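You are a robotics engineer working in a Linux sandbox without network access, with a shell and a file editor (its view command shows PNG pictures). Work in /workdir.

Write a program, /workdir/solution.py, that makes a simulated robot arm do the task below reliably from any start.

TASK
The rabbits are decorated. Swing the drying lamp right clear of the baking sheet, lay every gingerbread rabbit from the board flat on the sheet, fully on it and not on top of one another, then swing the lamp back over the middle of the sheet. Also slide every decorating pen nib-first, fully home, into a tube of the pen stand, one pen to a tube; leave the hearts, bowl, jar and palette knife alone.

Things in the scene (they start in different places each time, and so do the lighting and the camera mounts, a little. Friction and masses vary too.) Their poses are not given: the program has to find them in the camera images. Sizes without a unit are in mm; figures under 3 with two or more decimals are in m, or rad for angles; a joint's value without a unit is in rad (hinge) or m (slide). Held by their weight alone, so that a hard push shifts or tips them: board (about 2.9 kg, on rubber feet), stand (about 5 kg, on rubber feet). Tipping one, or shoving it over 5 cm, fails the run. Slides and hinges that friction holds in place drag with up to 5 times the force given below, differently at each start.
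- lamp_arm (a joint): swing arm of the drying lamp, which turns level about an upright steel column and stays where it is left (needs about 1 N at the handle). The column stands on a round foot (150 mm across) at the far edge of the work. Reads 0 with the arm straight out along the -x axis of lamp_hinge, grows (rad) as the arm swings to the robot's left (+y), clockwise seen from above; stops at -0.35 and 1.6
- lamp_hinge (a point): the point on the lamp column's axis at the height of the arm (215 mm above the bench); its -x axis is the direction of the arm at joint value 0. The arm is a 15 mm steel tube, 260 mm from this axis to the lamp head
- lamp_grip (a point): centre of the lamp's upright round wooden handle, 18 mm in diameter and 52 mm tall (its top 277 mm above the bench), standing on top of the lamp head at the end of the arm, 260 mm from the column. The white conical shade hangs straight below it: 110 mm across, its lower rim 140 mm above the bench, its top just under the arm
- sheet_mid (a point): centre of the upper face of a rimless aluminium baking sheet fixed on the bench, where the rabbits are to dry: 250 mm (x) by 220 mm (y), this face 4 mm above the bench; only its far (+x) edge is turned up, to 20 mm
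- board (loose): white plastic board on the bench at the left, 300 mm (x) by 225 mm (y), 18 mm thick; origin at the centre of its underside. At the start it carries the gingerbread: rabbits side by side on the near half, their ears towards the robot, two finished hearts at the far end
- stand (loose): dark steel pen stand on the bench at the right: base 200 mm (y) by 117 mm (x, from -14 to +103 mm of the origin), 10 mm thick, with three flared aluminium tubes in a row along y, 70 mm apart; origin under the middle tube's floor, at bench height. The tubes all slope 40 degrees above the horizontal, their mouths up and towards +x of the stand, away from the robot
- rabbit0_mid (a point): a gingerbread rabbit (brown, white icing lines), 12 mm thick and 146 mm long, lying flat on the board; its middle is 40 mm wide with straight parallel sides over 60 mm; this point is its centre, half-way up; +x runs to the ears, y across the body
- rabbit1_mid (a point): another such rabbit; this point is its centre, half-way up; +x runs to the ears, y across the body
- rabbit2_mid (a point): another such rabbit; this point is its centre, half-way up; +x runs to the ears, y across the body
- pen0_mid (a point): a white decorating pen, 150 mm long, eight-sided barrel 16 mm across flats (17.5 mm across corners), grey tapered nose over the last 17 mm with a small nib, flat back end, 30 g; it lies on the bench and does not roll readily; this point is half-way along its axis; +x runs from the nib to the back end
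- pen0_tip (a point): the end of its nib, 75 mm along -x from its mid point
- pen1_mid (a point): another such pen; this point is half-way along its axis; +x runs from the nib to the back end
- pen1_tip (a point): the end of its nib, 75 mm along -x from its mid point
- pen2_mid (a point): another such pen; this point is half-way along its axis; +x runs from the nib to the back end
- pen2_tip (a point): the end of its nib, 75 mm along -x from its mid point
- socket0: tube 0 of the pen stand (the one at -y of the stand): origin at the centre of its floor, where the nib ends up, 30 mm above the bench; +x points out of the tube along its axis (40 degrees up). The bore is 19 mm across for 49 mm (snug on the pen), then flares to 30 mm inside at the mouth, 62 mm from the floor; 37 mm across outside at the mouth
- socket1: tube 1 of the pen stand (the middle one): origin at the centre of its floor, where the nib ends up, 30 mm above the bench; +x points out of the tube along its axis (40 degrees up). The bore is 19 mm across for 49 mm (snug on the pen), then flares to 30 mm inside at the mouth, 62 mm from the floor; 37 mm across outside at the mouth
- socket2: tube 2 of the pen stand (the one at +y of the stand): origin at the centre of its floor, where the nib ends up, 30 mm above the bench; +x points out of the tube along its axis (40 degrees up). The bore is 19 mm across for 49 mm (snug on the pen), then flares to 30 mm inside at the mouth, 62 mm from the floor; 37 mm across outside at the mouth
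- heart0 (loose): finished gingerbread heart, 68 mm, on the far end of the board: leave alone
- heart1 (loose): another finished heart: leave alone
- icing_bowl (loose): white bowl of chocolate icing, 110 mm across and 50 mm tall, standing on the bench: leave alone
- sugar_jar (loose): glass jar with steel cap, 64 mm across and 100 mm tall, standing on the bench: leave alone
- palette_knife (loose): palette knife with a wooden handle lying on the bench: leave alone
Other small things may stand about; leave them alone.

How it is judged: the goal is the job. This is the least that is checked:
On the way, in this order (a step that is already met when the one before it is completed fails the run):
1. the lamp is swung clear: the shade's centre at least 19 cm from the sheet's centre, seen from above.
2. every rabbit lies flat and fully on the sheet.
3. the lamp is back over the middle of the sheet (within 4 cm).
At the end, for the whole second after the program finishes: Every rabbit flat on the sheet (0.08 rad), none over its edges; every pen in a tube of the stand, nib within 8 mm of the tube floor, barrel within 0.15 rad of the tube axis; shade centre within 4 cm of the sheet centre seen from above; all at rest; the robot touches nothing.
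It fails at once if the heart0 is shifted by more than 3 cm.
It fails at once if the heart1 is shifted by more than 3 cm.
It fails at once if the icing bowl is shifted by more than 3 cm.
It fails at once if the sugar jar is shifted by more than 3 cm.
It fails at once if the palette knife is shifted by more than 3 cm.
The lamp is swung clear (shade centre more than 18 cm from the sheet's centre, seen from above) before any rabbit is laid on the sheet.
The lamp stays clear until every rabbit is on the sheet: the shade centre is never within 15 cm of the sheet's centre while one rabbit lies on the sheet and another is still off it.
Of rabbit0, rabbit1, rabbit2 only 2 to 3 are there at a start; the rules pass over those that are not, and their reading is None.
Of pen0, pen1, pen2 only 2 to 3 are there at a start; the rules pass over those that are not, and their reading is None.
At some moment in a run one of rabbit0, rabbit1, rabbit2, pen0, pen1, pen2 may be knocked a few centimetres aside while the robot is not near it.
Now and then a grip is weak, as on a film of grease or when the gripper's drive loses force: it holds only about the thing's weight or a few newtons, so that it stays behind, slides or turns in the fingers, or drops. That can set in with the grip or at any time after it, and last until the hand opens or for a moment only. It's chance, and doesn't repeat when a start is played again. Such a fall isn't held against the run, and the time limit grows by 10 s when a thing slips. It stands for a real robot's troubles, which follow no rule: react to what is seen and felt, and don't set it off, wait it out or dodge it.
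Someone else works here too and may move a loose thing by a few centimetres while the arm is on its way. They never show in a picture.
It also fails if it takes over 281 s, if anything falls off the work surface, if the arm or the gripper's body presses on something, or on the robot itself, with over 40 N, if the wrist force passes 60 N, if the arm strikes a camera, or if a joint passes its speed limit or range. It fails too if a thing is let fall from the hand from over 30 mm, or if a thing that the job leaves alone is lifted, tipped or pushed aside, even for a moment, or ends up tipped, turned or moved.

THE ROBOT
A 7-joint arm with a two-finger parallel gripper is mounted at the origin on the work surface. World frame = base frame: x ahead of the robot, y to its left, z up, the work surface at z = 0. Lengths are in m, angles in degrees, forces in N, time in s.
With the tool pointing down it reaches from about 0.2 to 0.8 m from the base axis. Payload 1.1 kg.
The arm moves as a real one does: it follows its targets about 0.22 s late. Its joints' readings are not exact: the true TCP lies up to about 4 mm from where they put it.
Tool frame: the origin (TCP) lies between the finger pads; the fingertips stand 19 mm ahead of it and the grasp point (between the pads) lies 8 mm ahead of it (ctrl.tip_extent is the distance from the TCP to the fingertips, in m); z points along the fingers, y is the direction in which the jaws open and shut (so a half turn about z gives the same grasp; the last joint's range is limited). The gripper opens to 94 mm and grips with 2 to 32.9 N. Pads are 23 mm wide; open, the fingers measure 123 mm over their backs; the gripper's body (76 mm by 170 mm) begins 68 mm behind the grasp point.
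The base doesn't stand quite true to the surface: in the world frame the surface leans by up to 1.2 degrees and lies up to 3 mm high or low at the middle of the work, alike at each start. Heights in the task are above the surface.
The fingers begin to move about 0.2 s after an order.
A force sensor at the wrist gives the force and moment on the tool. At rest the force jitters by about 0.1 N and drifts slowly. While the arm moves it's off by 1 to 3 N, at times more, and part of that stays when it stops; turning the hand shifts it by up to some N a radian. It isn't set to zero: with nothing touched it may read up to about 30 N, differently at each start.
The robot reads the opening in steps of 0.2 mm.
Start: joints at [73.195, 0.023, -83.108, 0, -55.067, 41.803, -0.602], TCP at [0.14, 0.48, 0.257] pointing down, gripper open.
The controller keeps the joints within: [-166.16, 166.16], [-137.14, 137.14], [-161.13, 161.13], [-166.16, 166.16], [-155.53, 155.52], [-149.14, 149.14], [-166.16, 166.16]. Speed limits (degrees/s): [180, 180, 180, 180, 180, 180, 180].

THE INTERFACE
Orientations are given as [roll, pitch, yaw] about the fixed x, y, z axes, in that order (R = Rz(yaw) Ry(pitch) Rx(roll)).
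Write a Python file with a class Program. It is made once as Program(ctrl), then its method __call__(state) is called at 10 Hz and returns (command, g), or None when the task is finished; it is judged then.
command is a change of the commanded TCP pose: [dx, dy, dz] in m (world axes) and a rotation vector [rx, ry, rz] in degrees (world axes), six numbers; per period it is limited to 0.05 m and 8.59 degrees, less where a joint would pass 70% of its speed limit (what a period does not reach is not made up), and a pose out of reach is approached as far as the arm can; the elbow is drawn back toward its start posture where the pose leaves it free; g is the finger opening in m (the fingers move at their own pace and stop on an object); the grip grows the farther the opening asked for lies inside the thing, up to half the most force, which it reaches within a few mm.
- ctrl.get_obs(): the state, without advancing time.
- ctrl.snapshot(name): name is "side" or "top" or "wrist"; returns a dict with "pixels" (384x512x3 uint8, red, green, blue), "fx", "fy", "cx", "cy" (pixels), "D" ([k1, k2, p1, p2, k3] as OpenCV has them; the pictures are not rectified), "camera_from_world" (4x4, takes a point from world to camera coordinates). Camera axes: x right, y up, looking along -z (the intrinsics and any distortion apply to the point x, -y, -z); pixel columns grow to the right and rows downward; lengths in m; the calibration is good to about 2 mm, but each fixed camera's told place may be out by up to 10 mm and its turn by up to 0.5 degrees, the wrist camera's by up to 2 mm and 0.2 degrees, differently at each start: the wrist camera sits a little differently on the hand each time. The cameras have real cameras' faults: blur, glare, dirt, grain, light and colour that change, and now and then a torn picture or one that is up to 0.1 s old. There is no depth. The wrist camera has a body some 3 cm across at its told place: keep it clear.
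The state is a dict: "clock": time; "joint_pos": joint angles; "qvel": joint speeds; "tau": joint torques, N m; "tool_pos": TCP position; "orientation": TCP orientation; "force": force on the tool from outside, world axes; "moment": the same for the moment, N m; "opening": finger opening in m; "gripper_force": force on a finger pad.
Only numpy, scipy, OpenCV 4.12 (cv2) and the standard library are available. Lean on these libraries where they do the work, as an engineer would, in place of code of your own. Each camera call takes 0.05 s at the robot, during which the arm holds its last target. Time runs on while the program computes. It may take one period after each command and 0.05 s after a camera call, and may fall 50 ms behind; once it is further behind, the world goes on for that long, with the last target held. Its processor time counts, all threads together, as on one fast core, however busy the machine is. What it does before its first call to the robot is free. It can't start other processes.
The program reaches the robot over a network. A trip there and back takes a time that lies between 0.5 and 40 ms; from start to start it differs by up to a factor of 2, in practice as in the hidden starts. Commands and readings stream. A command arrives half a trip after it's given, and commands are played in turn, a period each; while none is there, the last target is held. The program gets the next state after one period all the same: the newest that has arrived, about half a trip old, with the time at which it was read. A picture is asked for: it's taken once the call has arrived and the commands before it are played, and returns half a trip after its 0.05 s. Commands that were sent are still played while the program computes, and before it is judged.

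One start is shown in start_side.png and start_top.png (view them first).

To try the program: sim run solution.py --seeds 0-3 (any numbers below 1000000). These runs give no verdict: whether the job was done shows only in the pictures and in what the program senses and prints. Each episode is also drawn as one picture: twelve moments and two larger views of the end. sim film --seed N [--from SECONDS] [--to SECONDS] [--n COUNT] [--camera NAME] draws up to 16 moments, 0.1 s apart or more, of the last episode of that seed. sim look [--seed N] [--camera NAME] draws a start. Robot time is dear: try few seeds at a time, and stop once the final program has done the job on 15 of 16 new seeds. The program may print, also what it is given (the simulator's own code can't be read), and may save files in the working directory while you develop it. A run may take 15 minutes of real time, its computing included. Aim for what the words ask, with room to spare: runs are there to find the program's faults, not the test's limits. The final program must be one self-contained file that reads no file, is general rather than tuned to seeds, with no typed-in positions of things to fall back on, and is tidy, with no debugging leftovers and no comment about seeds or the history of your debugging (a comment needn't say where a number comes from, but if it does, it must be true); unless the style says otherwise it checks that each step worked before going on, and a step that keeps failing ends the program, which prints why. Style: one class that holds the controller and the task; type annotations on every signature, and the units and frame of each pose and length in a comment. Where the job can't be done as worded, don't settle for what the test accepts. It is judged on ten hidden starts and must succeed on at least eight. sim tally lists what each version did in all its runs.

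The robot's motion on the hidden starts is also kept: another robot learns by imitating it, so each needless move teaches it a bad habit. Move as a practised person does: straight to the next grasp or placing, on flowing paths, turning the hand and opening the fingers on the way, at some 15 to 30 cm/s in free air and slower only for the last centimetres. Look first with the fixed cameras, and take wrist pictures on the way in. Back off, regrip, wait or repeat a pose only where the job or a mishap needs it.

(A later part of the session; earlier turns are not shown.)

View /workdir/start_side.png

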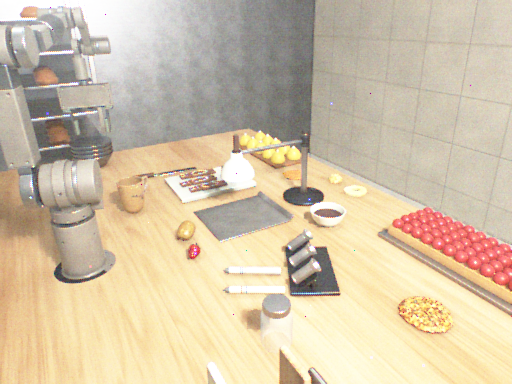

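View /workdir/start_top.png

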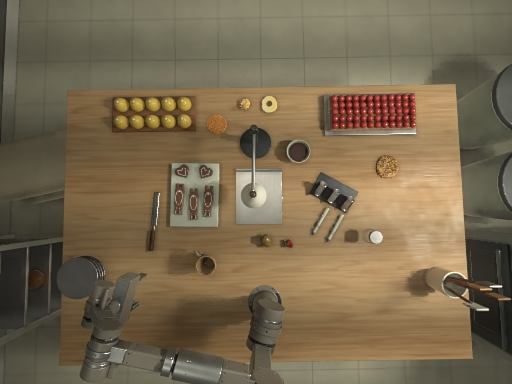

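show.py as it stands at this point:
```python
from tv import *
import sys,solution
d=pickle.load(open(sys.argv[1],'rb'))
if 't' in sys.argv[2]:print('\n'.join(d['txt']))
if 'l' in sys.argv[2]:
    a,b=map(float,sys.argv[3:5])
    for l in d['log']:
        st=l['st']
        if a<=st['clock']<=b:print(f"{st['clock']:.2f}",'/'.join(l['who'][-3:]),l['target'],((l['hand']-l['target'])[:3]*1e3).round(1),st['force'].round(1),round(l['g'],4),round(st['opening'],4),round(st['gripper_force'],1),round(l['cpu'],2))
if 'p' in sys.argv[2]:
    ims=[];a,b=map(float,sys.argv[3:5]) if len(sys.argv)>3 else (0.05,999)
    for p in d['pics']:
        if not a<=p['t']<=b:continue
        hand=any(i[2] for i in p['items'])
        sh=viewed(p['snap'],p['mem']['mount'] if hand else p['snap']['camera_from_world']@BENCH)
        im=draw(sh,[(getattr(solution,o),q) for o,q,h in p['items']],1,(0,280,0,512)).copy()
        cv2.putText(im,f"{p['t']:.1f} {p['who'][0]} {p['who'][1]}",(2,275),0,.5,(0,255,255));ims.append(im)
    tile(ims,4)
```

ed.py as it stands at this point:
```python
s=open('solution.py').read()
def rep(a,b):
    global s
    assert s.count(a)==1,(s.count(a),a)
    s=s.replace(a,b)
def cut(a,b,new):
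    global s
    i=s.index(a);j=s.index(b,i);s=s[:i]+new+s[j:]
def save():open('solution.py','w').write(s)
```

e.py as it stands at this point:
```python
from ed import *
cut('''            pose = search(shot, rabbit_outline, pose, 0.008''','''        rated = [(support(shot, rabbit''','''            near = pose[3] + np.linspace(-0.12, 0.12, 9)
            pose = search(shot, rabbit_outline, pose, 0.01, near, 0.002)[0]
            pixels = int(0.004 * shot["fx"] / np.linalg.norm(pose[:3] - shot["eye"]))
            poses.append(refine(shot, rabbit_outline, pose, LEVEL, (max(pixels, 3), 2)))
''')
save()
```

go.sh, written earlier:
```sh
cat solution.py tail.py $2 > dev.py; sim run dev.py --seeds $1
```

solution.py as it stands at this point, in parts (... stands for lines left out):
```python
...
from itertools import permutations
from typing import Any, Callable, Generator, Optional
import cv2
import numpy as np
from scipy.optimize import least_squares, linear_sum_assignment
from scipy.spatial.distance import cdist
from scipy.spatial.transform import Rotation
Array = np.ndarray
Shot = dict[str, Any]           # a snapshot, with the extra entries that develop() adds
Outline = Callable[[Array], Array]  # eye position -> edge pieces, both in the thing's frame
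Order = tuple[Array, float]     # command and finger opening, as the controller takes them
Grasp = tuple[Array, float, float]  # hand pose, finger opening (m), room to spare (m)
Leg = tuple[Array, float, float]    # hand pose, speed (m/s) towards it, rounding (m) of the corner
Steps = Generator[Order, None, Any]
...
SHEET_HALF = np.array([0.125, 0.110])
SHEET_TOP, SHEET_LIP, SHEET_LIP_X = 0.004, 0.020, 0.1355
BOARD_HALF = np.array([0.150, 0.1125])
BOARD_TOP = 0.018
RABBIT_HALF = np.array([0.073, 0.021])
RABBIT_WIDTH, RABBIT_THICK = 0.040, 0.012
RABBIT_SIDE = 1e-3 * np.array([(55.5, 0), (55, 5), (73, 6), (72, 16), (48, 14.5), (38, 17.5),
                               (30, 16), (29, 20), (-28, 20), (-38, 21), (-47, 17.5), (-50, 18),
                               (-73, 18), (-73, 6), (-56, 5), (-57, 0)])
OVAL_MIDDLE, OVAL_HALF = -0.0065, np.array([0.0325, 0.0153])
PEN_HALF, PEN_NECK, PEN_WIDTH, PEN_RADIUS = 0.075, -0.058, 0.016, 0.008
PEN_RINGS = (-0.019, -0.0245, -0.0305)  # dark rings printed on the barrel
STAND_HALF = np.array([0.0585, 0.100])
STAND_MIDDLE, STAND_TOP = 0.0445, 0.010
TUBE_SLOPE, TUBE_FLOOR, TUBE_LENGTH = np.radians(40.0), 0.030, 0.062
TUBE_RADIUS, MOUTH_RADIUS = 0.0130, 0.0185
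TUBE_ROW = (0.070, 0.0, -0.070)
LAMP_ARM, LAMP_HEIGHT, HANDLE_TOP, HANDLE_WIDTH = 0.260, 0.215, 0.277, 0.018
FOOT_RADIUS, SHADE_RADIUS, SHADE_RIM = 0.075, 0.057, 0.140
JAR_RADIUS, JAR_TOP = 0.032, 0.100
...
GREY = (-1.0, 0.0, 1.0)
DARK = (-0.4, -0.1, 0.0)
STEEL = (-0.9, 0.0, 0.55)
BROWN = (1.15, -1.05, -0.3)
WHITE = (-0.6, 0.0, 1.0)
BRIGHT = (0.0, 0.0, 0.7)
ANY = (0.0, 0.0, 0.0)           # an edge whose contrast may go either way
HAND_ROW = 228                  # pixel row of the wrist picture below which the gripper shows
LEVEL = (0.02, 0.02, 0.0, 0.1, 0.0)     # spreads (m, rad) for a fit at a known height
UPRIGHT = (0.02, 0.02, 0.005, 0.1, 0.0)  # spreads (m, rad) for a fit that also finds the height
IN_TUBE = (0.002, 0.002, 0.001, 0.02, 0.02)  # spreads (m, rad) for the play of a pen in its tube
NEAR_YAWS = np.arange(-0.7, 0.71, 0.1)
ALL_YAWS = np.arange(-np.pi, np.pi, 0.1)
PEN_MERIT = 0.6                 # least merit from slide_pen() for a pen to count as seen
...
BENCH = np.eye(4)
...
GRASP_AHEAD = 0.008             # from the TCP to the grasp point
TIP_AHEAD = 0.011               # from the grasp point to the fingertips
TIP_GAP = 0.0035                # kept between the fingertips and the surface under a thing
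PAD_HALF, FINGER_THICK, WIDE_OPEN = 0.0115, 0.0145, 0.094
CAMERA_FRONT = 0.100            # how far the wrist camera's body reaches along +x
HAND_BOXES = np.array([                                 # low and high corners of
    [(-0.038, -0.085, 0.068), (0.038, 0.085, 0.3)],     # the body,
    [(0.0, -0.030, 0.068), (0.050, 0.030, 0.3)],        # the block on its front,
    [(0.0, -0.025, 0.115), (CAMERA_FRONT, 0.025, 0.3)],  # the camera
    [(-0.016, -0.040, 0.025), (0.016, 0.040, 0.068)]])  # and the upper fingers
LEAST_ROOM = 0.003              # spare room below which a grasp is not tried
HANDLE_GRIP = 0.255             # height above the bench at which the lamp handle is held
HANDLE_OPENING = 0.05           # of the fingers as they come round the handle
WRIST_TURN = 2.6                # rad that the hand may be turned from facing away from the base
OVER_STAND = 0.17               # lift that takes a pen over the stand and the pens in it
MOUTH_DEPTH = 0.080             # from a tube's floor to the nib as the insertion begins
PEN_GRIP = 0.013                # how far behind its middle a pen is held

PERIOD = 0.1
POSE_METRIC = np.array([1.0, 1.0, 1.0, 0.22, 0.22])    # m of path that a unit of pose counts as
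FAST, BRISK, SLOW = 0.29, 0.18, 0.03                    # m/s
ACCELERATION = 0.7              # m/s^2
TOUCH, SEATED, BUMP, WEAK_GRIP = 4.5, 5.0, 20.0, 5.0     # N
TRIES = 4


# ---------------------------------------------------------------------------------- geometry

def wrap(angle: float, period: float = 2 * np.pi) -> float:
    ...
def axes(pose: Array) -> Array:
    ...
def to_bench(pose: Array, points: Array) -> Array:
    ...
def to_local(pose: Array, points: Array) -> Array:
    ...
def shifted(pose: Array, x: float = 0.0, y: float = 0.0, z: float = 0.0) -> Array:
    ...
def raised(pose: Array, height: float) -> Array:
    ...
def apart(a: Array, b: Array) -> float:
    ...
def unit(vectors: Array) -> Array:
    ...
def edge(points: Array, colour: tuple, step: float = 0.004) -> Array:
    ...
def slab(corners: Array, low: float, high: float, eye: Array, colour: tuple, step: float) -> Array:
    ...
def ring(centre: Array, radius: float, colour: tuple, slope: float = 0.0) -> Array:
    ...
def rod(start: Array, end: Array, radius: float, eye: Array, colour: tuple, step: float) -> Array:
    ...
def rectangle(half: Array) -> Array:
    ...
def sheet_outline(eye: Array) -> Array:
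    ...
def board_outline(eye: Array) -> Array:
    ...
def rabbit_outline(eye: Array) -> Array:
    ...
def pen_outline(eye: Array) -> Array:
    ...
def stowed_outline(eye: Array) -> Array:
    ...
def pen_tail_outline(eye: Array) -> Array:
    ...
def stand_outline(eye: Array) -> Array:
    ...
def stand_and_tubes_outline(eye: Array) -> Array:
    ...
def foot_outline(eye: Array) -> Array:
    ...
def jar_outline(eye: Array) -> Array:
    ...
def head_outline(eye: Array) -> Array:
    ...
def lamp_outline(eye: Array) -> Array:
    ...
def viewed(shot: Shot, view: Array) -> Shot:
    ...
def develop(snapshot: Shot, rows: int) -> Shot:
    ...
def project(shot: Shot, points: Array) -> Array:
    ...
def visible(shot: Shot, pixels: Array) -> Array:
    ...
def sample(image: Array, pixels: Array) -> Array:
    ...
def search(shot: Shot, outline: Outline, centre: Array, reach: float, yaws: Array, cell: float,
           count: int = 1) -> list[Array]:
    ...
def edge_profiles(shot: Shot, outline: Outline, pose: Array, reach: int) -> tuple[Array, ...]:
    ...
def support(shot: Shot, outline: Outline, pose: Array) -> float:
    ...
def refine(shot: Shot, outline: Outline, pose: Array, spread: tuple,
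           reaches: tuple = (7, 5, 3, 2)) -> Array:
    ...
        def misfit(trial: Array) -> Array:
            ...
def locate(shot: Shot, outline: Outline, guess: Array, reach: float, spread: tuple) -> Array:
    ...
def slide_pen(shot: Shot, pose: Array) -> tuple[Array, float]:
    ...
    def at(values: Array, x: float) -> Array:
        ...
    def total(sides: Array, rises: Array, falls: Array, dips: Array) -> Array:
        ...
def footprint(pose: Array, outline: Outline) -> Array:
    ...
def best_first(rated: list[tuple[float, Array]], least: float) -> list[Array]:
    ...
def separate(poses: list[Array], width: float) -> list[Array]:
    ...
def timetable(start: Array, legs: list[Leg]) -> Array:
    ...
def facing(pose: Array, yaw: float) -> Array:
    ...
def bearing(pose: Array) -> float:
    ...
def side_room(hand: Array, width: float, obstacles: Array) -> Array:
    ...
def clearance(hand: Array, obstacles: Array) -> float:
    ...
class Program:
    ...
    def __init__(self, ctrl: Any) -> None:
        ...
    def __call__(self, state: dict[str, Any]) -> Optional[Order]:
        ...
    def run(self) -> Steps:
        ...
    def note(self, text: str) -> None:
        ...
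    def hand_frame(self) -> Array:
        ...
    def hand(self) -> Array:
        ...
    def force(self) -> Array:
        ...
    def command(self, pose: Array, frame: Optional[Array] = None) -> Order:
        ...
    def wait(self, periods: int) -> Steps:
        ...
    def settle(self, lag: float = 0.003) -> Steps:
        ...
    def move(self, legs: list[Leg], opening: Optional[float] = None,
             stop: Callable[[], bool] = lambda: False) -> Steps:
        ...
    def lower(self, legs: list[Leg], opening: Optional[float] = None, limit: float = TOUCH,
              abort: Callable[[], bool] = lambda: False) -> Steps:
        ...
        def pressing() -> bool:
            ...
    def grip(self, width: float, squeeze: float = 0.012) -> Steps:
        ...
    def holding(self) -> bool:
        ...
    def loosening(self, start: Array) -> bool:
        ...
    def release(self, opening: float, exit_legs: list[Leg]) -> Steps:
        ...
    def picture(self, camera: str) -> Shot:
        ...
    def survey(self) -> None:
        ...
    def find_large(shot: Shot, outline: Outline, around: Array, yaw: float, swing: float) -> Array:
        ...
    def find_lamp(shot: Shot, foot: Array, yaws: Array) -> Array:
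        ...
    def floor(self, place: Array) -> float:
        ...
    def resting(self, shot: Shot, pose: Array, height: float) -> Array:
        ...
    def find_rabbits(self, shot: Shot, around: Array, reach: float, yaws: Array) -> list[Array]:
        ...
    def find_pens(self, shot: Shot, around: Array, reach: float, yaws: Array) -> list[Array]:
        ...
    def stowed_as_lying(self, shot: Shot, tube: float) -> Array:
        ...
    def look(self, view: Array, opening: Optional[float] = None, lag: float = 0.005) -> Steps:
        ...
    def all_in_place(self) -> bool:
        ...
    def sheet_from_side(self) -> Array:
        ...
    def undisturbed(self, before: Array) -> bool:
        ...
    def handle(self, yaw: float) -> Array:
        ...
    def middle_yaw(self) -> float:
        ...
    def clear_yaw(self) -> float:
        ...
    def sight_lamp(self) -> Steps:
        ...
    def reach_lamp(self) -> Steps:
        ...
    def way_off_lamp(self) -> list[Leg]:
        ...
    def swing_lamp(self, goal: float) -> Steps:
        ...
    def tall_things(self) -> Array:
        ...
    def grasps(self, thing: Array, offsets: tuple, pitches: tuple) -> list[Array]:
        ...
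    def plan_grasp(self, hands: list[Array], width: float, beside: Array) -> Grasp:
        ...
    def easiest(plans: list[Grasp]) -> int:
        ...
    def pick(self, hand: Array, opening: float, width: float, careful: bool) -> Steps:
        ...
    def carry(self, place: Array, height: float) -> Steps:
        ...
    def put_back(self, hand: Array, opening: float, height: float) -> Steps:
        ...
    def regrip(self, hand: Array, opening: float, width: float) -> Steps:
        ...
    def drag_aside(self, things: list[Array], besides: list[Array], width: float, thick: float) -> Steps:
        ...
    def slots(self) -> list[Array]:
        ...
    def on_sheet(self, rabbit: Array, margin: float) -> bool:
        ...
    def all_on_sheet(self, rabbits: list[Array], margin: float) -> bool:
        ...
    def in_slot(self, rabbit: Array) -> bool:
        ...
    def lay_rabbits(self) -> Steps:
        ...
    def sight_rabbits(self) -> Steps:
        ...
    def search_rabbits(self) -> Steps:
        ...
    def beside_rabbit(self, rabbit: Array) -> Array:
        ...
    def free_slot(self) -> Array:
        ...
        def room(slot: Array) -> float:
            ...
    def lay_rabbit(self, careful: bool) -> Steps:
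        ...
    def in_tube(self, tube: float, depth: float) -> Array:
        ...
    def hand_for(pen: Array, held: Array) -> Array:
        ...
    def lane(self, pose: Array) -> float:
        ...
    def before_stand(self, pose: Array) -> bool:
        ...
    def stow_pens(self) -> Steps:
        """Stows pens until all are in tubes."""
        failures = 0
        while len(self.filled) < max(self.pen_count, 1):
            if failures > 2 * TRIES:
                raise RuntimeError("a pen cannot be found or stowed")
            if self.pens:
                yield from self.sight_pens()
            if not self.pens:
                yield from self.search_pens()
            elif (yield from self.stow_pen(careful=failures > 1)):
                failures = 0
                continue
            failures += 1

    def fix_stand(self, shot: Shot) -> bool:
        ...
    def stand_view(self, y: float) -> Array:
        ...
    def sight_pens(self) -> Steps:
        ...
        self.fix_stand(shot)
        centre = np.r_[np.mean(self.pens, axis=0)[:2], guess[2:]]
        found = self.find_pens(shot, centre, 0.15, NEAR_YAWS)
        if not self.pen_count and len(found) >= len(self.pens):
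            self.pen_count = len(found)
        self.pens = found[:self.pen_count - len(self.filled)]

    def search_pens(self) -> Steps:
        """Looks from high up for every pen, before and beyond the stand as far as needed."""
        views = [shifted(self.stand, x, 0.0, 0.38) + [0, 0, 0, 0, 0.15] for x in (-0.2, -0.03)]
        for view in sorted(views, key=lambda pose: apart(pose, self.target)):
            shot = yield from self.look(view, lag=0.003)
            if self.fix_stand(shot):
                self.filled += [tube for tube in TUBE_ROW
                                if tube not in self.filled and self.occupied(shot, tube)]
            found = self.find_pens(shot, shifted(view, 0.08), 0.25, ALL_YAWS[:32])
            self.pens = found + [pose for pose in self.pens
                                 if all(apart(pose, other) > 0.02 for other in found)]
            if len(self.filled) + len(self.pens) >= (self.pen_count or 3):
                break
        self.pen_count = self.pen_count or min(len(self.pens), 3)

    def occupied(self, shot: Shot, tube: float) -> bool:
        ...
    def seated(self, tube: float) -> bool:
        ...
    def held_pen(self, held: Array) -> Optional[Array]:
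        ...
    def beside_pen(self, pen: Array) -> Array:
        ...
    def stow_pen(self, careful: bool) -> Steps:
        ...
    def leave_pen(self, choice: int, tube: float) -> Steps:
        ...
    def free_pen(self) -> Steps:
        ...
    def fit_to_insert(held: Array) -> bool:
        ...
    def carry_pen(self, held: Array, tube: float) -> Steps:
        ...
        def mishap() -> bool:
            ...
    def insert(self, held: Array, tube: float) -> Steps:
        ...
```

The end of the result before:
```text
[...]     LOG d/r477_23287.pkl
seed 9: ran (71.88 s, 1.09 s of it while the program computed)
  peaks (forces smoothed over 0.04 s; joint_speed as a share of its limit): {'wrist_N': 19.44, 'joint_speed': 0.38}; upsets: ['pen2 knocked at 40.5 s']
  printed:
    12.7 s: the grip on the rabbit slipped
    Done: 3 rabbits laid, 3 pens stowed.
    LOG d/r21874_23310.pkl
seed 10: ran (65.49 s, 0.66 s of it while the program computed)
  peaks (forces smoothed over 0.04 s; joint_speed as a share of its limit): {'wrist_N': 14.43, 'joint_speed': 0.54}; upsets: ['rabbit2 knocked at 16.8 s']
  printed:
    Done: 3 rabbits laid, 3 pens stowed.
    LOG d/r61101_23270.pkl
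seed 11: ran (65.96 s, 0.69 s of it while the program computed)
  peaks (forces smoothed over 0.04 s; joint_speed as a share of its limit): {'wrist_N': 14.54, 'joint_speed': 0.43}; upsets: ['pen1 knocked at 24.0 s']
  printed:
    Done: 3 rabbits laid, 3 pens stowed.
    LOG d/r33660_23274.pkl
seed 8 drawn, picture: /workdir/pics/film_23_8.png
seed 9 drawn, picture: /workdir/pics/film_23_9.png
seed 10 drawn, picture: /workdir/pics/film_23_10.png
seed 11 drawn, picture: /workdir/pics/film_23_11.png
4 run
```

```bash
cd /workdir && cat > ends.py <<'E'
import cv2,sys,numpy as np,glob
ims=[]
for f in sys.argv[1:]:
    im=cv2.imread(f);w=im[675:,:600];t=cv2.resize(im[675+150:675+330,600+160:600+480],(800,450),interpolation=cv2.INTER_CUBIC);s=cv2.resize(im[450+60:675,900+80:1200],(600,450),interpolation=cv2.INTER_CUBIC)
    r=np.hstack([w[:450],t[:450],s]);cv2.putText(r,f,(5,440),0,.8,(0,255,255),2);ims.append(r)
cv2.imwrite('d/a.png',np.vstack(ims))
E
python3 ends.py pics/film_23_{8,9,10,11}.png; for f in d/r477_23287 d/r21874_23310 d/r61101_23270 d/r33660_23274; do echo $f; python3 show.py $f.pkl t | sed 's/np.float64//g;s/array//g' | grep -E 'plan|insert|seated|side|lower [^0]|lower 0.0[0-9]|occ'| cut -c1-110; done
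```

View /workdir/d/a.png

```text
d/r477_23287
9.8 plan [ 0.451   0.2502  0.0313 -0.1299  0.    ] 0.0528 0.0097
9.8 plan [0.466  0.3187 0.0313 0.1024 0.    ] 0.0508 0.0085
9.8 plan [ 0.4555  0.3894  0.0313 -0.2202  0.    ] 0.0544 0.0128
16.5 plan [0.4655 0.317  0.0312 0.1082 0.    ] 0.0522 0.0084
16.5 plan [ 0.4549  0.3883  0.0312 -0.2118  0.    ] 0.0545 0.0129
23.3 plan [ 0.4547  0.3873  0.0319 -0.2132  0.    ] 0.056 0.0655
30.0 plan [ 0.4374 -0.126   0.014  -0.493   0.    ] 0.032 0.073
30.0 plan [ 0.3733 -0.2467  0.0137 -0.8911  0.    ] 0.032 0.0376
30.0 plan [ 0.3345 -0.3044  0.0137 -0.67    0.    ] 0.032 0.0343
37.0 insert True offset [0.0035 0.0013 0.0008] peakF 8.1
37.4 seated True [ 0.0017  0.0012 -0.0027] 0.91
39.1 plan [ 0.3743 -0.2463  0.0135 -0.8894  0.    ] 0.032 0.0374
39.1 plan [ 0.3357 -0.304   0.0135 -0.6714  0.    ] 0.032 0.0342
46.2 insert True offset [0.     0.001  0.0015] peakF 6.7
46.5 seated True [0.0059 0.0011 0.0002] 0.9
48.4 plan [ 0.3364 -0.3036  0.0135 -0.6692  0.    ] 0.032 0.0448
55.2 insert True offset [0.0035 0.0003 0.0005] peakF 7.3
55.5 seated True [ 0.0055  0.0002 -0.0025] 0.88
59.3 occ 0.07 1.0
59.3 occ 0.0 1.0
59.3 occ -0.07 1.0
63.4 side 0.999
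d/r21874_23310
10.0 plan [ 0.4746  0.2545  0.0317 -0.1241  0.    ] 0.0526 0.0092
10.0 plan [0.4744 0.3235 0.0317 0.0792 0.    ] 0.0524 0.0087
10.0 plan [ 0.4734  0.3986  0.0317 -0.1442  0.    ] 0.056 0.0202
12.7 lower None
13.9 plan [ 0.4669  0.2366  0.032  -0.1303  0.    ] 0.056 0.0278
13.9 plan [0.4667 0.321  0.032  0.0799 0.    ] 0.056 0.0219
13.9 plan [ 0.4734  0.3985  0.032  -0.1432  0.    ] 0.056 0.0201
20.5 plan [0.4666 0.3203 0.0314 0.0817 0.    ] 0.056 0.0219
20.5 plan [ 0.4733  0.3978  0.0314 -0.1395  0.    ] 0.056 0.0202
27.3 plan [ 0.4728  0.397   0.032  -0.133   0.    ] 0.056 0.0655
34.1 plan [ 0.4068 -0.1839  0.0143 -0.8064  0.    ] 0.032 0.04
34.1 plan [ 0.3666 -0.2445  0.0143 -0.8209  0.    ] 0.032 0.0402
34.1 plan [ 0.3166 -0.303   0.0143 -0.8842  0.    ] 0.032 0.0452
40.9 insert True offset [0.0022 0.0013 0.0008] peakF 7.0
41.2 seated True [ 0.0025  0.0009 -0.0023] 0.98
43.0 plan [ 0.3171 -0.3027  0.0142 -0.8714  0.    ] 0.032 0.0481
49.9 insert True offset [0.0035 0.0002 0.0005] peakF 8.4
50.2 seated True [ 0.0035  0.0007 -0.0024] 0.99
52.4 occ 0.0 0.04
55.6 plan [ 0.3105 -0.2005  0.0142 -0.8147  0.    ] 0.032 0.0775
62.5 insert True offset [0.0041 0.0004 0.0008] peakF 7.1
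62.8 seated True [ 0.0031  0.0004 -0.0018] 0.99
66.4 occ 0.07 1.0
66.4 occ -0.07 1.0
66.4 occ 0.0 1.0
70.3 side 0.999
d/r61101_23270
10.6 plan [0.4956 0.2621 0.0304 0.0045 0.    ] 0.0522 0.0083
10.6 plan [ 0.4953  0.3301  0.0304 -0.0986  0.    ] 0.0524 0.0088
10.6 plan [ 0.5062  0.4002  0.0304 -0.1301  0.    ] 0.056 0.0177
17.2 plan [ 0.503   0.3273  0.0298 -0.0977  0.    ] 0.056 0.0174
17.2 plan [ 0.5061  0.3998  0.0298 -0.1264  0.    ] 0.056 0.0176
23.9 plan [ 0.5059  0.399   0.0301 -0.1268  0.    ] 0.056 0.0655
30.7 plan [ 0.3969 -0.2086  0.0125 -0.3791  0.    ] 0.032 0.0433
30.7 plan [ 0.3572 -0.2726  0.0125 -0.73    0.    ] 0.032 0.0357
30.7 plan [ 0.3263 -0.3333  0.0125 -0.6186  0.    ] 0.032 0.0296
37.4 insert True offset [0.0041 0.0004 0.0003] peakF 7.2
37.7 seated True [ 0.0035  0.0005 -0.0024] 0.97
39.6 plan [ 0.3584 -0.2721  0.0124 -0.7261  0.    ] 0.032 0.0366
39.6 plan [ 0.3271 -0.3335  0.0124 -0.6036  0.    ] 0.032 0.0278
46.4 insert True offset [0.0039 0.0002 0.0003] peakF 7.1
46.7 seated True [ 0.004   0.0007 -0.0016] 0.97
48.6 plan [ 0.3277 -0.3332  0.0121 -0.5994  0.    ] 0.032 0.0272
55.6 insert True offset [ 0.0045 -0.      0.0003] peakF 7.2
55.9 seated True [ 0.004   0.0008 -0.0015] 0.97
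59.8 occ 0.07 1.0
59.8 occ 0.0 1.0
59.8 occ -0.07 1.0
63.9 side 0.997
d/r33660_23274
10.8 plan [0.4659 0.2439 0.03   0.1821 0.    ] 0.056 0.0214
10.8 plan [0.4724 0.3206 0.03   0.0658 0.    ] 0.054 0.012
10.8 plan [ 0.4624  0.3905  0.03   -0.0454  0.    ] 0.0544 0.0127
17.5 plan [0.472  0.32   0.0302 0.0702 0.    ] 0.0539 0.0118
17.5 plan [ 0.462   0.3898  0.0302 -0.0442  0.    ] 0.0543 0.0126
24.3 plan [ 0.4618  0.3885  0.031  -0.0421  0.    ] 0.056 0.0655
31.0 plan [ 0.4637 -0.1802  0.0121 -1.0296  0.    ] 0.032 0.0418
31.0 plan [ 0.385  -0.2634  0.0121 -0.5277  0.    ] 0.032 0.0452
31.0 plan [ 0.3286 -0.3241  0.0121 -0.6651  0.    ] 0.032 0.0447
38.1 insert True offset [0.0041 0.0006 0.0001] peakF 7.4
38.4 seated True [ 0.0056  0.0005 -0.0026] 0.91
40.3 plan [ 0.3854 -0.2637  0.0121 -0.5261  0.    ] 0.032 0.0453
40.3 plan [ 0.3296 -0.325   0.0121 -0.652   0.    ] 0.032 0.0436
47.0 insert True offset [0.0044 0.0005 0.0003] peakF 8.1
47.3 seated True [ 0.0058  0.0006 -0.0013] 0.94
49.2 plan [ 0.3306 -0.3239  0.012  -0.6518  0.    ] 0.032 0.0447
56.3 insert True offset [0.0038 0.0004 0.0001] peakF 6.8
56.6 seated True [ 0.0034  0.0006 -0.0022] 0.98
60.4 occ 0.07 1.0
60.4 occ 0.0 1.0
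60.4 occ -0.07 1.0
64.4 side 0.998
```

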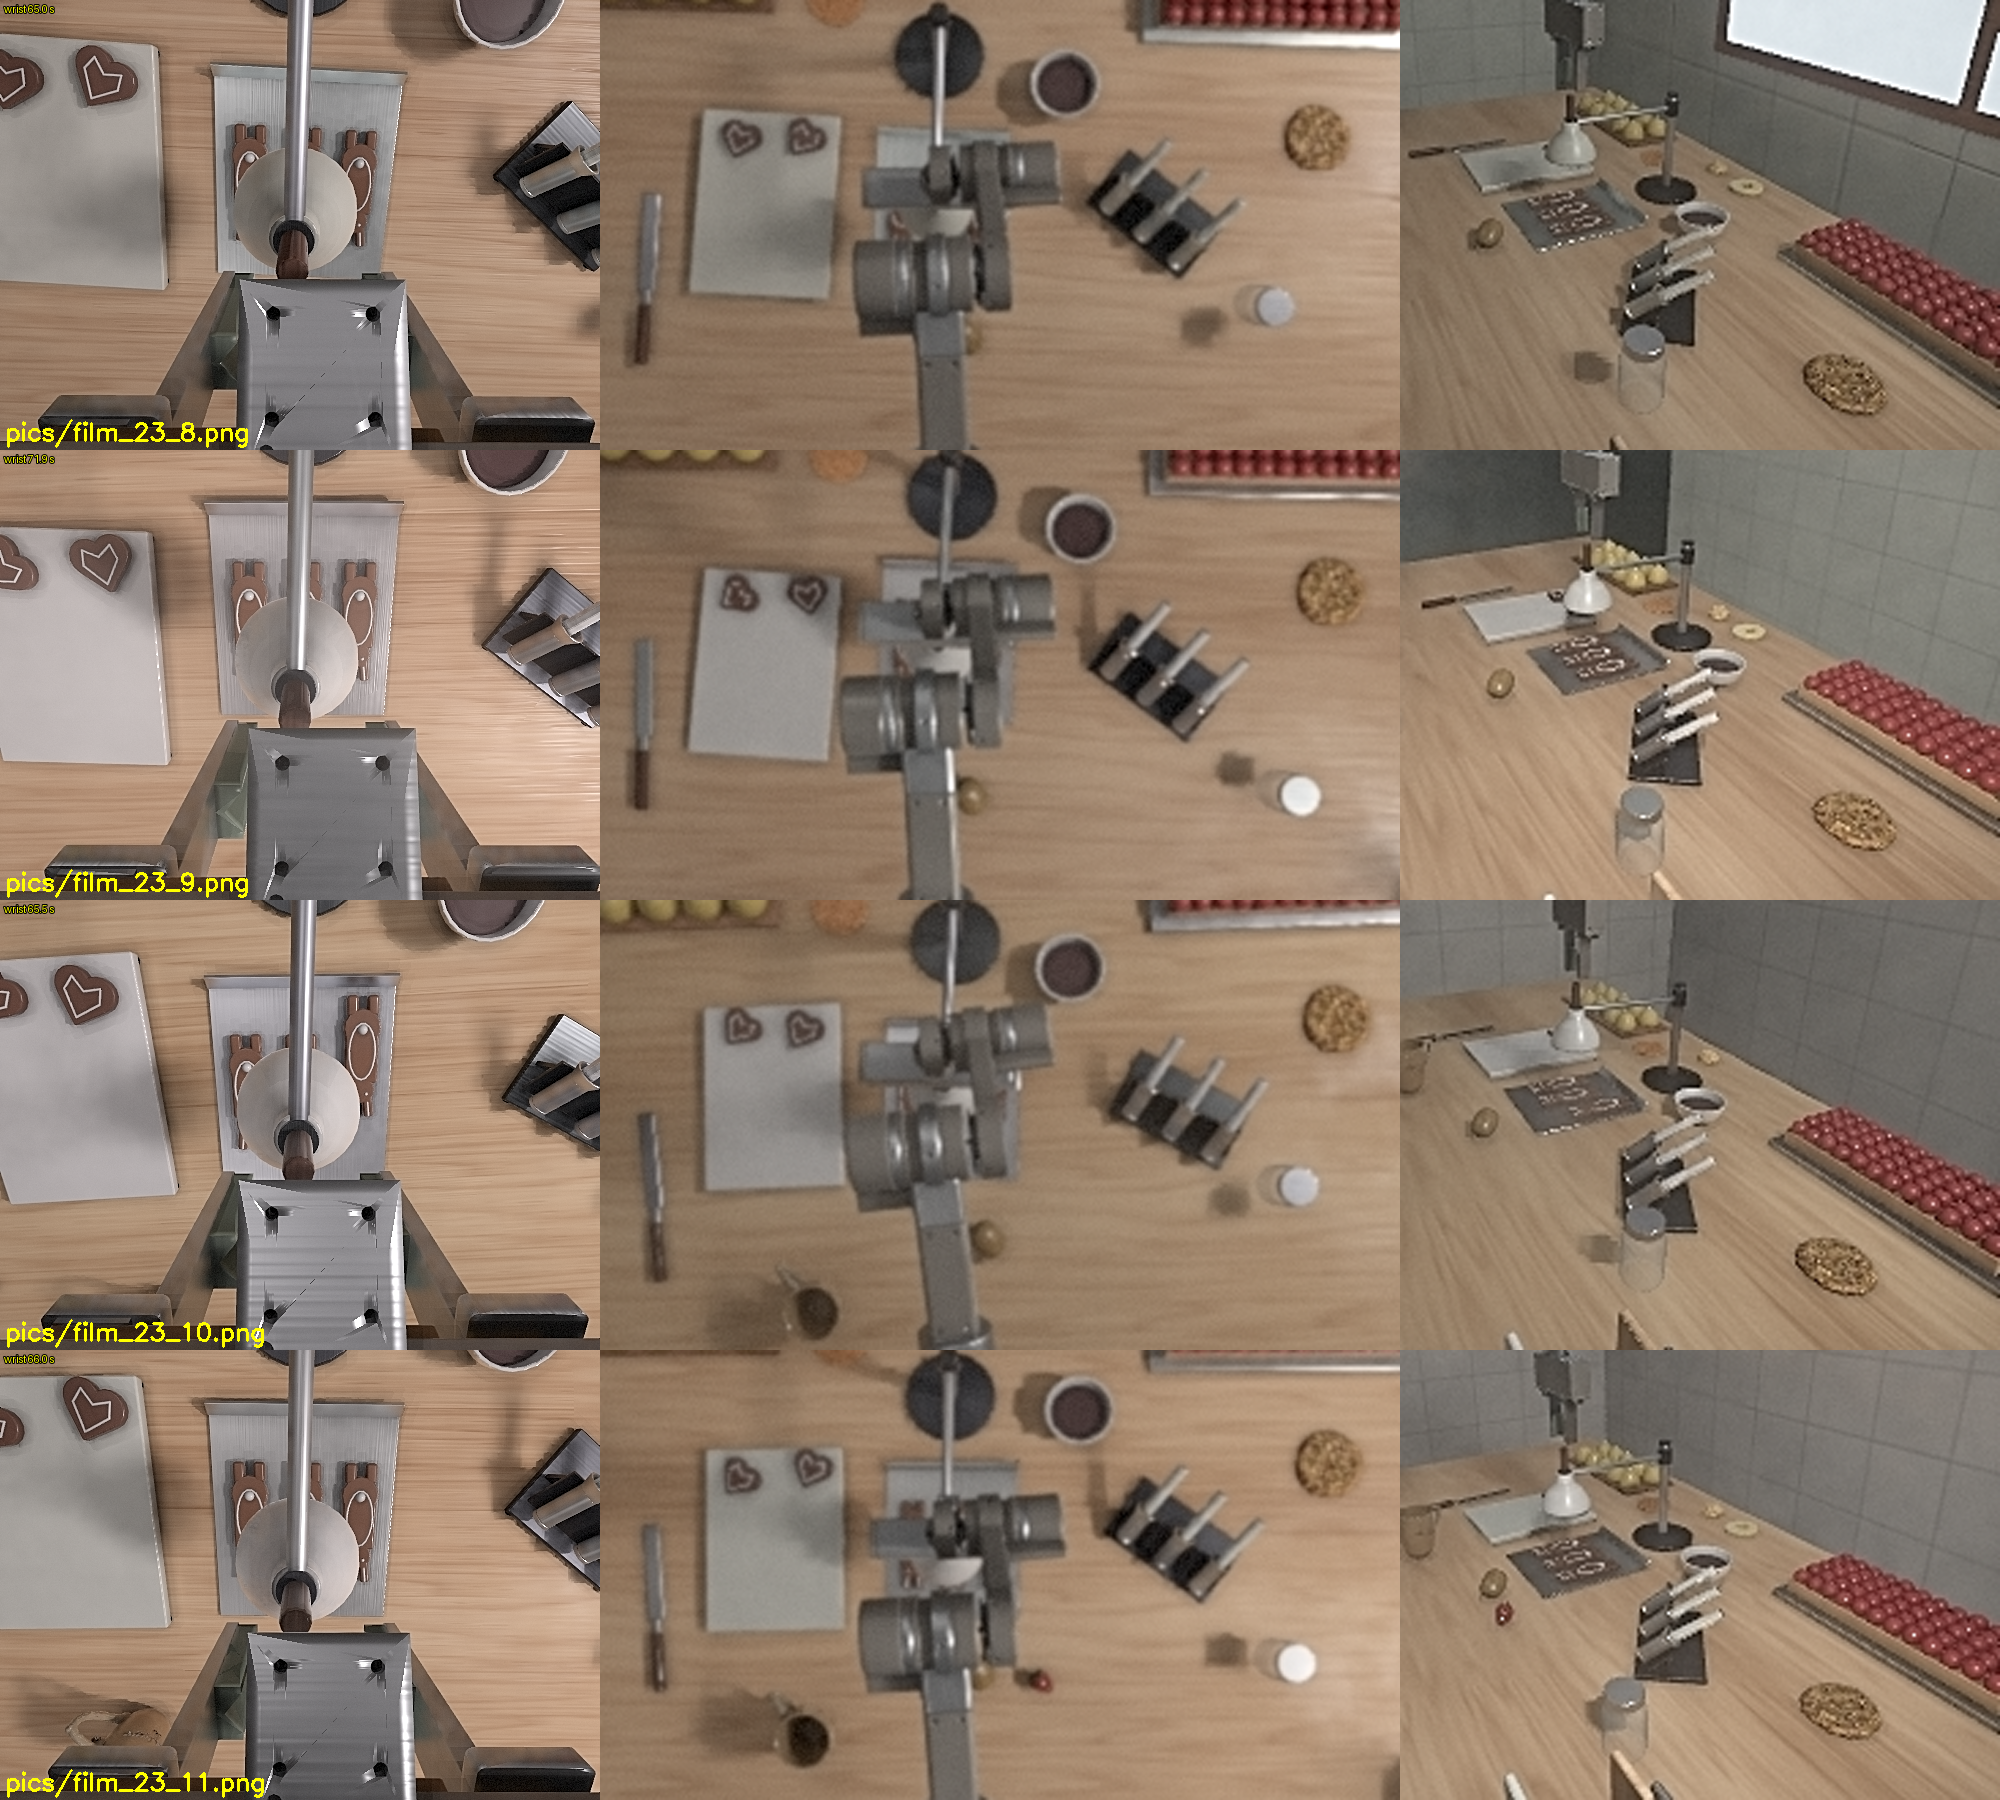

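```bash
cd /workdir && python3 show.py d/r21874_23310.pkl l 11.0 14.2 | cut -c1-170; python3 show.py d/r477_23287.pkl l 44.8 46.5 | cut -c1-170; python3 show.py d/r21874_23310.pkl t | sed 's/np.float64//g;s/array//g'| grep -E '^(3[3-4]|4[2-3]|5[2-3])\.'
```

```text
11.03 lower/lower/move [ 0.4746  0.2545  0.0366 -0.1241  0.    ] [-1.1  0.8 16.6] [-5.2 -3.2 -4.2] 0.0526 0.0527 0.0 0.0
11.13 lower/lower/move [ 0.4746  0.2545  0.0338 -0.1241  0.    ] [-0.4  0.5 12.9] [-5.4 -3.6 -3.3] 0.0526 0.0527 0.0 0.0
11.23 lower/lower/move [ 0.4746  0.2545  0.0317 -0.1241  0.    ] [ 0.2  0.5 11. ] [-4.8 -3.6 -3.8] 0.0526 0.0527 0.0 0.0
11.33 pick/lower/lower [ 0.4746  0.2545  0.0317 -0.1241  0.    ] [0.5 0.5 7.6] [-5.  -3.7 -3.6] 0.0526 0.0527 0.0 0.0
11.43 pick/lower/lower [ 0.4746  0.2545  0.0317 -0.1241  0.    ] [0.4 0.4 4.6] [-5.2 -3.4 -3.4] 0.0526 0.0527 0.0 0.0
11.53 pick/grip/wait [ 0.4746  0.2545  0.0317 -0.1241  0.    ] [0.2 0.3 2.5] [-4.8 -3.7 -3.5] 0.028 0.0527 0.0 0.0
11.63 pick/grip/wait [ 0.4746  0.2545  0.0317 -0.1241  0.    ] [0.2 0.3 1.5] [-5.3 -3.7 -3.7] 0.028 0.0527 0.0 0.0
11.73 pick/grip/wait [ 0.4746  0.2545  0.0317 -0.1241  0.    ] [0.3 0.3 1.2] [-5.  -3.4 -3.6] 0.028 0.0527 0.0 0.0
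11.83 pick/grip/wait [ 0.4746  0.2545  0.0317 -0.1241  0.    ] [0.4 0.4 1.1] [-4.9 -3.4 -3.3] 0.028 0.043 0.1 0.0
11.93 pick/grip/wait [ 0.4746  0.2545  0.0317 -0.1241  0.    ] [0.4 0.4 1.1] [-5.3 -3.8 -2.5] 0.028 0.0398 16.4 0.0
12.03 lower/lower/move [ 0.4746  0.2545  0.035  -0.1241  0.    ] [ 0.4  0.4 -2.3] [-5.4 -3.8 -1.7] 0.028 0.0398 16.4 0.0
12.13 lower/lower/move [ 0.4746  0.2544  0.045  -0.1241  0.    ] [  0.5   0.5 -12.4] [-5.3 -3.2 -2.3] 0.028 0.0398 16.4 0.0
12.23 lower/lower/move [ 0.4756  0.2493  0.0583 -0.1224  0.    ] [ -0.4   5.6 -25.7] [-5.  -3.6 -3.7] 0.028 0.04 6.1 0.0
12.33 lower/lower/move [ 0.4784  0.2348  0.0628 -0.1176  0.    ] [ -4.5  19.4 -30.2] [-4.1 -2.8 -3.8] 0.028 0.04 6.0 0.0
12.43 lower/lower/move [ 0.4824  0.2143  0.0625 -0.1109  0.    ] [-12.2  36.6 -25.3] [-5.8 -3.1 -4.6] 0.028 0.04 6.0 0.0
12.53 lower/lower/move [ 0.4876  0.1879  0.062  -0.1021  0.    ] [-14.1  58.3 -13.5] [-5.  -2.9 -3.8] 0.028 0.0394 5.9 0.0
12.63 lower/lower/move [ 0.493   0.1601  0.0615 -0.093   0.    ] [-13.7  75.5  -3.1] [-4.8 -2.2 -4. ] 0.028 0.0295 0.0 0.0
12.73 sight_rabbits/look/move [ 0.4913  0.1633  0.0638 -0.094   0.    ] [-4.8 55.4  1.3] [-4.5 -3.8 -3.8] 0.056 0.0281 0.0 0.0
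12.83 sight_rabbits/look/move [ 0.4879  0.1701  0.0687 -0.0961  0.    ] [ 3.2 25.4 -2.5] [-4.6 -3.3 -4.2] 0.056 0.0279 0.0 0.0
12.93 sight_rabbits/look/move [ 0.4816  0.1825  0.0775 -0.0999  0.    ] [ 12.2  -5.6 -11. ] [-4.8 -5.1 -3.2] 0.056 0.0279 0.0 0.0
13.03 sight_rabbits/look/move [ 0.4728  0.1998  0.0899 -0.1053  0.    ] [ 20.3 -29.7 -22.1] [-4.8 -3.9 -4. ] 0.056 0.0376 0.0 0.0
13.13 sight_rabbits/look/move [ 0.4623  0.2205  0.1048 -0.1118  0.    ] [ 28.7 -50.4 -33.6] [-5.1 -4.6 -3.4] 0.056 0.0529 0.0 0.0
13.23 sight_rabbits/look/move [ 0.4535  0.2379  0.1172 -0.1172  0.    ] [ 30.9 -59.6 -39.6] [-4.7 -5.5 -3.2] 0.056 0.0557 0.0 0.0
13.33 sight_rabbits/look/move [ 0.4472  0.2502  0.126  -0.121   0.    ] [ 26.4 -57.7 -40.4] [-5.5 -5.2 -3.7] 0.056 0.0559 0.0 0.0
13.43 sight_rabbits/look/move [ 0.4437  0.257   0.1309 -0.1231  0.    ] [ 20.6 -47.3 -33.7] [-6.7 -3.3 -3.5] 0.056 0.0561 0.0 0.0
13.53 sight_rabbits/look/move [ 0.4421  0.2602  0.1332 -0.1241  0.    ] [ 14.6 -33.9 -24. ] [-5.1 -2.2 -3. ] 0.056 0.0561 0.0 0.0
13.63 sight_rabbits/look/settle [ 0.4421  0.2602  0.1332 -0.1241  0.    ] [  8.2 -20.8 -14.6] [-4.8 -3.1 -3.4] 0.056 0.0561 0.0 0.0
13.73 sight_rabbits/look/settle [ 0.4421  0.2602  0.1332 -0.1241  0.    ] [  4.  -11.2  -7.6] [-4.8 -2.9 -3.3] 0.056 0.0561 0.0 0.0
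13.83 sight_rabbits/look/settle [ 0.4421  0.2602  0.1332 -0.1241  0.    ] [ 1.9 -5.1 -3.2] [-4.9 -3.1 -3.6] 0.056 0.0561 0.0 0.0
13.93 lower/lower/move [ 0.4434  0.259   0.1307 -0.1245  0.    ] [-0.5 -1.   1.2] [-5.  -3.8 -3.8] 0.056 0.0561 0.0 0.22
14.17 lower/lower/move [ 0.4473  0.2553  0.1234 -0.1254  0.    ] [-5.   4.5  9.9] [-5.1 -3.9 -3.8] 0.056 0.0561 0.0 0.0
44.85 stow_pen/insert/insert [ 0.5073 -0.3354  0.095  -0.6776  0.6981] [ 8.9 -6.8 10.3] [-0.7  7.7  0.8] 0.004 0.0159 4.9 0.0
44.95 stow_pen/insert/insert [ 0.5064 -0.3348  0.094  -0.6776  0.6981] [ 6.3 -4.7  7.5] [-0.2  7.2  0.4] 0.004 0.0159 4.9 0.0
45.05 stow_pen/insert/insert [ 0.5057 -0.3342  0.0933 -0.6776  0.6981] [ 4.3 -3.1  5.4] [-0.2  7.9  1.1] 0.004 0.0159 4.9 0.0
45.15 stow_pen/insert/insert [ 0.505  -0.3336  0.0925 -0.6776  0.6981] [ 3.1 -2.1  4.1] [0.5 7.4 0.4] 0.004 0.0159 4.9 0.0
45.25 stow_pen/insert/insert [ 0.5042 -0.333   0.0917 -0.6776  0.6981] [ 2.5 -1.7  3.5] [0.2 7.2 0.7] 0.004 0.0159 4.9 0.0
45.35 stow_pen/insert/insert [ 0.5035 -0.3324  0.0909 -0.6776  0.6981] [ 2.3 -1.6  3.2] [0.2 7.4 0.5] 0.004 0.0159 4.9 0.0
45.45 stow_pen/insert/insert [ 0.5028 -0.3319  0.0902 -0.6776  0.6981] [ 2.5 -1.6  3.4] [0.1 7.5 0.7] 0.004 0.0159 4.9 0.0
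45.55 stow_pen/insert/insert [ 0.5021 -0.3313  0.0894 -0.6776  0.6981] [ 2.8 -1.7  3.7] [0.4 6.9 1. ] 0.004 0.0159 4.9 0.0
45.65 stow_pen/insert/insert [ 0.5014 -0.3307  0.0886 -0.6776  0.6981] [ 2.9 -1.8  3.9] [0.4 7.5 0.9] 0.004 0.0159 4.9 0.0
45.75 stow_pen/insert/insert [ 0.5007 -0.3301  0.0879 -0.6776  0.6981] [ 2.8 -1.7  3.7] [0.5 7.  1. ] 0.004 0.0159 4.9 0.0
45.85 stow_pen/insert/insert [ 0.5    -0.3296  0.0871 -0.6776  0.6981] [ 2.9 -1.8  3.9] [0.7 6.5 1.7] 0.004 0.0159 16.5 0.0
45.95 stow_pen/insert/insert [ 0.4992 -0.329   0.0863 -0.6776  0.6981] [ 3.6 -2.1  4.7] [1.4 5.6 2.6] 0.004 0.0159 16.5 0.0
46.05 stow_pen/insert/insert [ 0.4985 -0.3284  0.0855 -0.6776  0.6981] [ 4.2 -2.5  5.6] [1.9 4.9 3.5] 0.004 0.0159 16.5 0.0
46.15 stow_pen/insert/insert [ 0.5028 -0.3319  0.0902 -0.6776  0.6981] [-0.1  1.2  1. ] [2.8 3.8 4.5] 0.004 0.0159 16.5 0.0
46.25 leave_pen/release/wait [ 0.5028 -0.3319  0.0902 -0.6776  0.6981] [-0.2  1.4  1.1] [3.4 2.6 5.6] 0.032 0.0159 16.5 0.0
46.35 leave_pen/release/wait [ 0.5028 -0.3319  0.0902 -0.6776  0.6981] [-0.2  1.4  1.1] [3.5 2.7 5.6] 0.032 0.0159 16.5 0.0
46.45 stow_pen/leave_pen/wait [ 0.5028 -0.3319  0.0902 -0.6776  0.6981] [-0.2  1.5  1.1] [3.8 3.1 5.3] 0.032 0.0159 16.5 0.0
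34.1 stand True [ 0.4434 -0.2877 -0.0002 -0.6323  0.    ] 0.93
34.1 pens [(([ 0.3978, -0.1745,  0.0078, -0.8064,  0.    ]), 0.96), (([ 0.3578, -0.235 ,  0.0078, -0.8209,  0.    ]), 0.95), (([ 0.3083, -0.293 ,  0.0078, -0.8842,  0.    ]), 0.93)]
34.1 plan [ 0.4068 -0.1839  0.0143 -0.8064  0.    ] 0.032 0.04
34.1 plan [ 0.3666 -0.2445  0.0143 -0.8209  0.    ] 0.032 0.0402
34.1 plan [ 0.3166 -0.303   0.0143 -0.8842  0.    ] 0.032 0.0452
43.0 stand True [ 0.4438 -0.2874 -0.0003 -0.6326  0.    ] 0.92
43.0 pens [(([ 0.3088, -0.2928,  0.0077, -0.8714,  0.    ]), 0.94)]
43.0 plan [ 0.3171 -0.3027  0.0142 -0.8714  0.    ] 0.032 0.0481
52.4 stand True [ 0.4442 -0.2872 -0.0003 -0.6313  0.    ] 0.9
52.4 occ 0.0 0.04
52.4 pens []
```

```bash
cd /workdir && cat > e.py <<'E'
from ed import *
rep("4.5, 5.0, 20.0, 5.0     # N","4.5, 5.0, 20.0, 9.0     # N")
rep("yield from self.search_pens()","yield from self.search_pens(dropped=failures > 0)")
rep('''    def search_pens(self) -> Steps:
        """Looks from high up for every pen, before and beyond the stand as far as needed."""
''','''    def search_pens(self, dropped: bool) -> Steps:
        """Looks from high up for every pen, before and beyond the stand as far as needed.

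        The search for a pen that may have been `dropped` begins with the view nearer to the hand.
        """
''')
rep("for view in sorted(views, key=lambda pose: apart(pose, self.target)):","for view in sorted(views, key=lambda pose: dropped * apart(pose, self.target)):")
save()
E
python3 e.py; cat > drop.py <<'E'

_P2 = Program
class Program(_P2):
    rng = None; due = None; opened = 0; nr = 0; npn = 0
    def __call__(s, st):
        r = super().__call__(st)
        if r is None: return r
        if s.rng is None: s.rng = np.random.default_rng(abs(int(s._pics[1]['snap']['camera_from_world'][0,3]*1e6)))
        if s.due is not None:
            s.due -= 1
            if s.due <= 0: s.due, s.opened, s.g = None, 3, st['opening'] + 0.003; print(f"{st['clock']:.1f} INJECT drop")
        if s.opened: s.opened -= 1; return r[0], s.g
        return r
    def carry(s, *a):
        s.nr += 1
        if s.nr in (1, 4): s.due = s.rng.integers(6, 13)
        r = yield from super().carry(*a); s.due = None; return r
    def carry_pen(s, *a):
        s.npn += 1
        if s.npn in (1, 3): s.due = s.rng.integers(6, 22)
        r = yield from super().carry_pen(*a); return r
E
sh go.sh 12-14 drop.py
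```

```text
seed 12: ran (97.12 s, 2.23 s of it while the program computed)
  peaks (forces smoothed over 0.04 s; joint_speed as a share of its limit): {'wrist_N': 36.53, 'joint_speed': 0.55}; upsets: ['rabbit1 knocked at 15.7 s']
  printed:
    13.9 INJECT drop
    14.7 s: the grip on the rabbit slipped
    37.3 INJECT drop
    38.1 s: the grip on the rabbit slipped
    54.7 INJECT drop
    55.6 s: the grip on the pen slipped
    74.5 INJECT drop
    75.4 s: the pen did not go in
    Done: 3 rabbits laid, 3 pens stowed.
    LOG d/r25116_23650.pkl
seed 13: ran (100.63 s, 1.99 s of it while the program computed)
  peaks (forces smoothed over 0.04 s; joint_speed as a share of its limit): {'wrist_N': 34.46, 'joint_speed': 0.56}; upsets: ['rabbit0 knocked at 50.0 s']
  printed:
    13.5 INJECT drop
    14.3 s: the grip on the rabbit slipped
    37.4 INJECT drop
    38.1 s: the grip on the rabbit slipped
    53.3 INJECT drop
    54.1 s: the pen did not go in
    78.2 INJECT drop
    79.0 s: the pen did not go in
    Done: 3 rabbits laid, 3 pens stowed.
    LOG d/r39798_23662.pkl
seed 14: ran (45.79 s, 2.74 s of it while the program computed)
  peaks (forces smoothed over 0.04 s; joint_speed as a share of its limit): {'wrist_N': 17.69, 'joint_speed': 0.36}
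  printed:
    12.6 INJECT drop
    13.4 s: the grip on the rabbit slipped
    Stopped at 44.0 s: a rabbit cannot be found or laid on the sheet
    LOG d/r33774_23489.pkl
seed 12 drawn, picture: /workdir/pics/film_26_12.png
seed 13 drawn, picture: /workdir/pics/film_26_13.png
seed 14 drawn, picture: /workdir/pics/film_26_14.png
3 run
```

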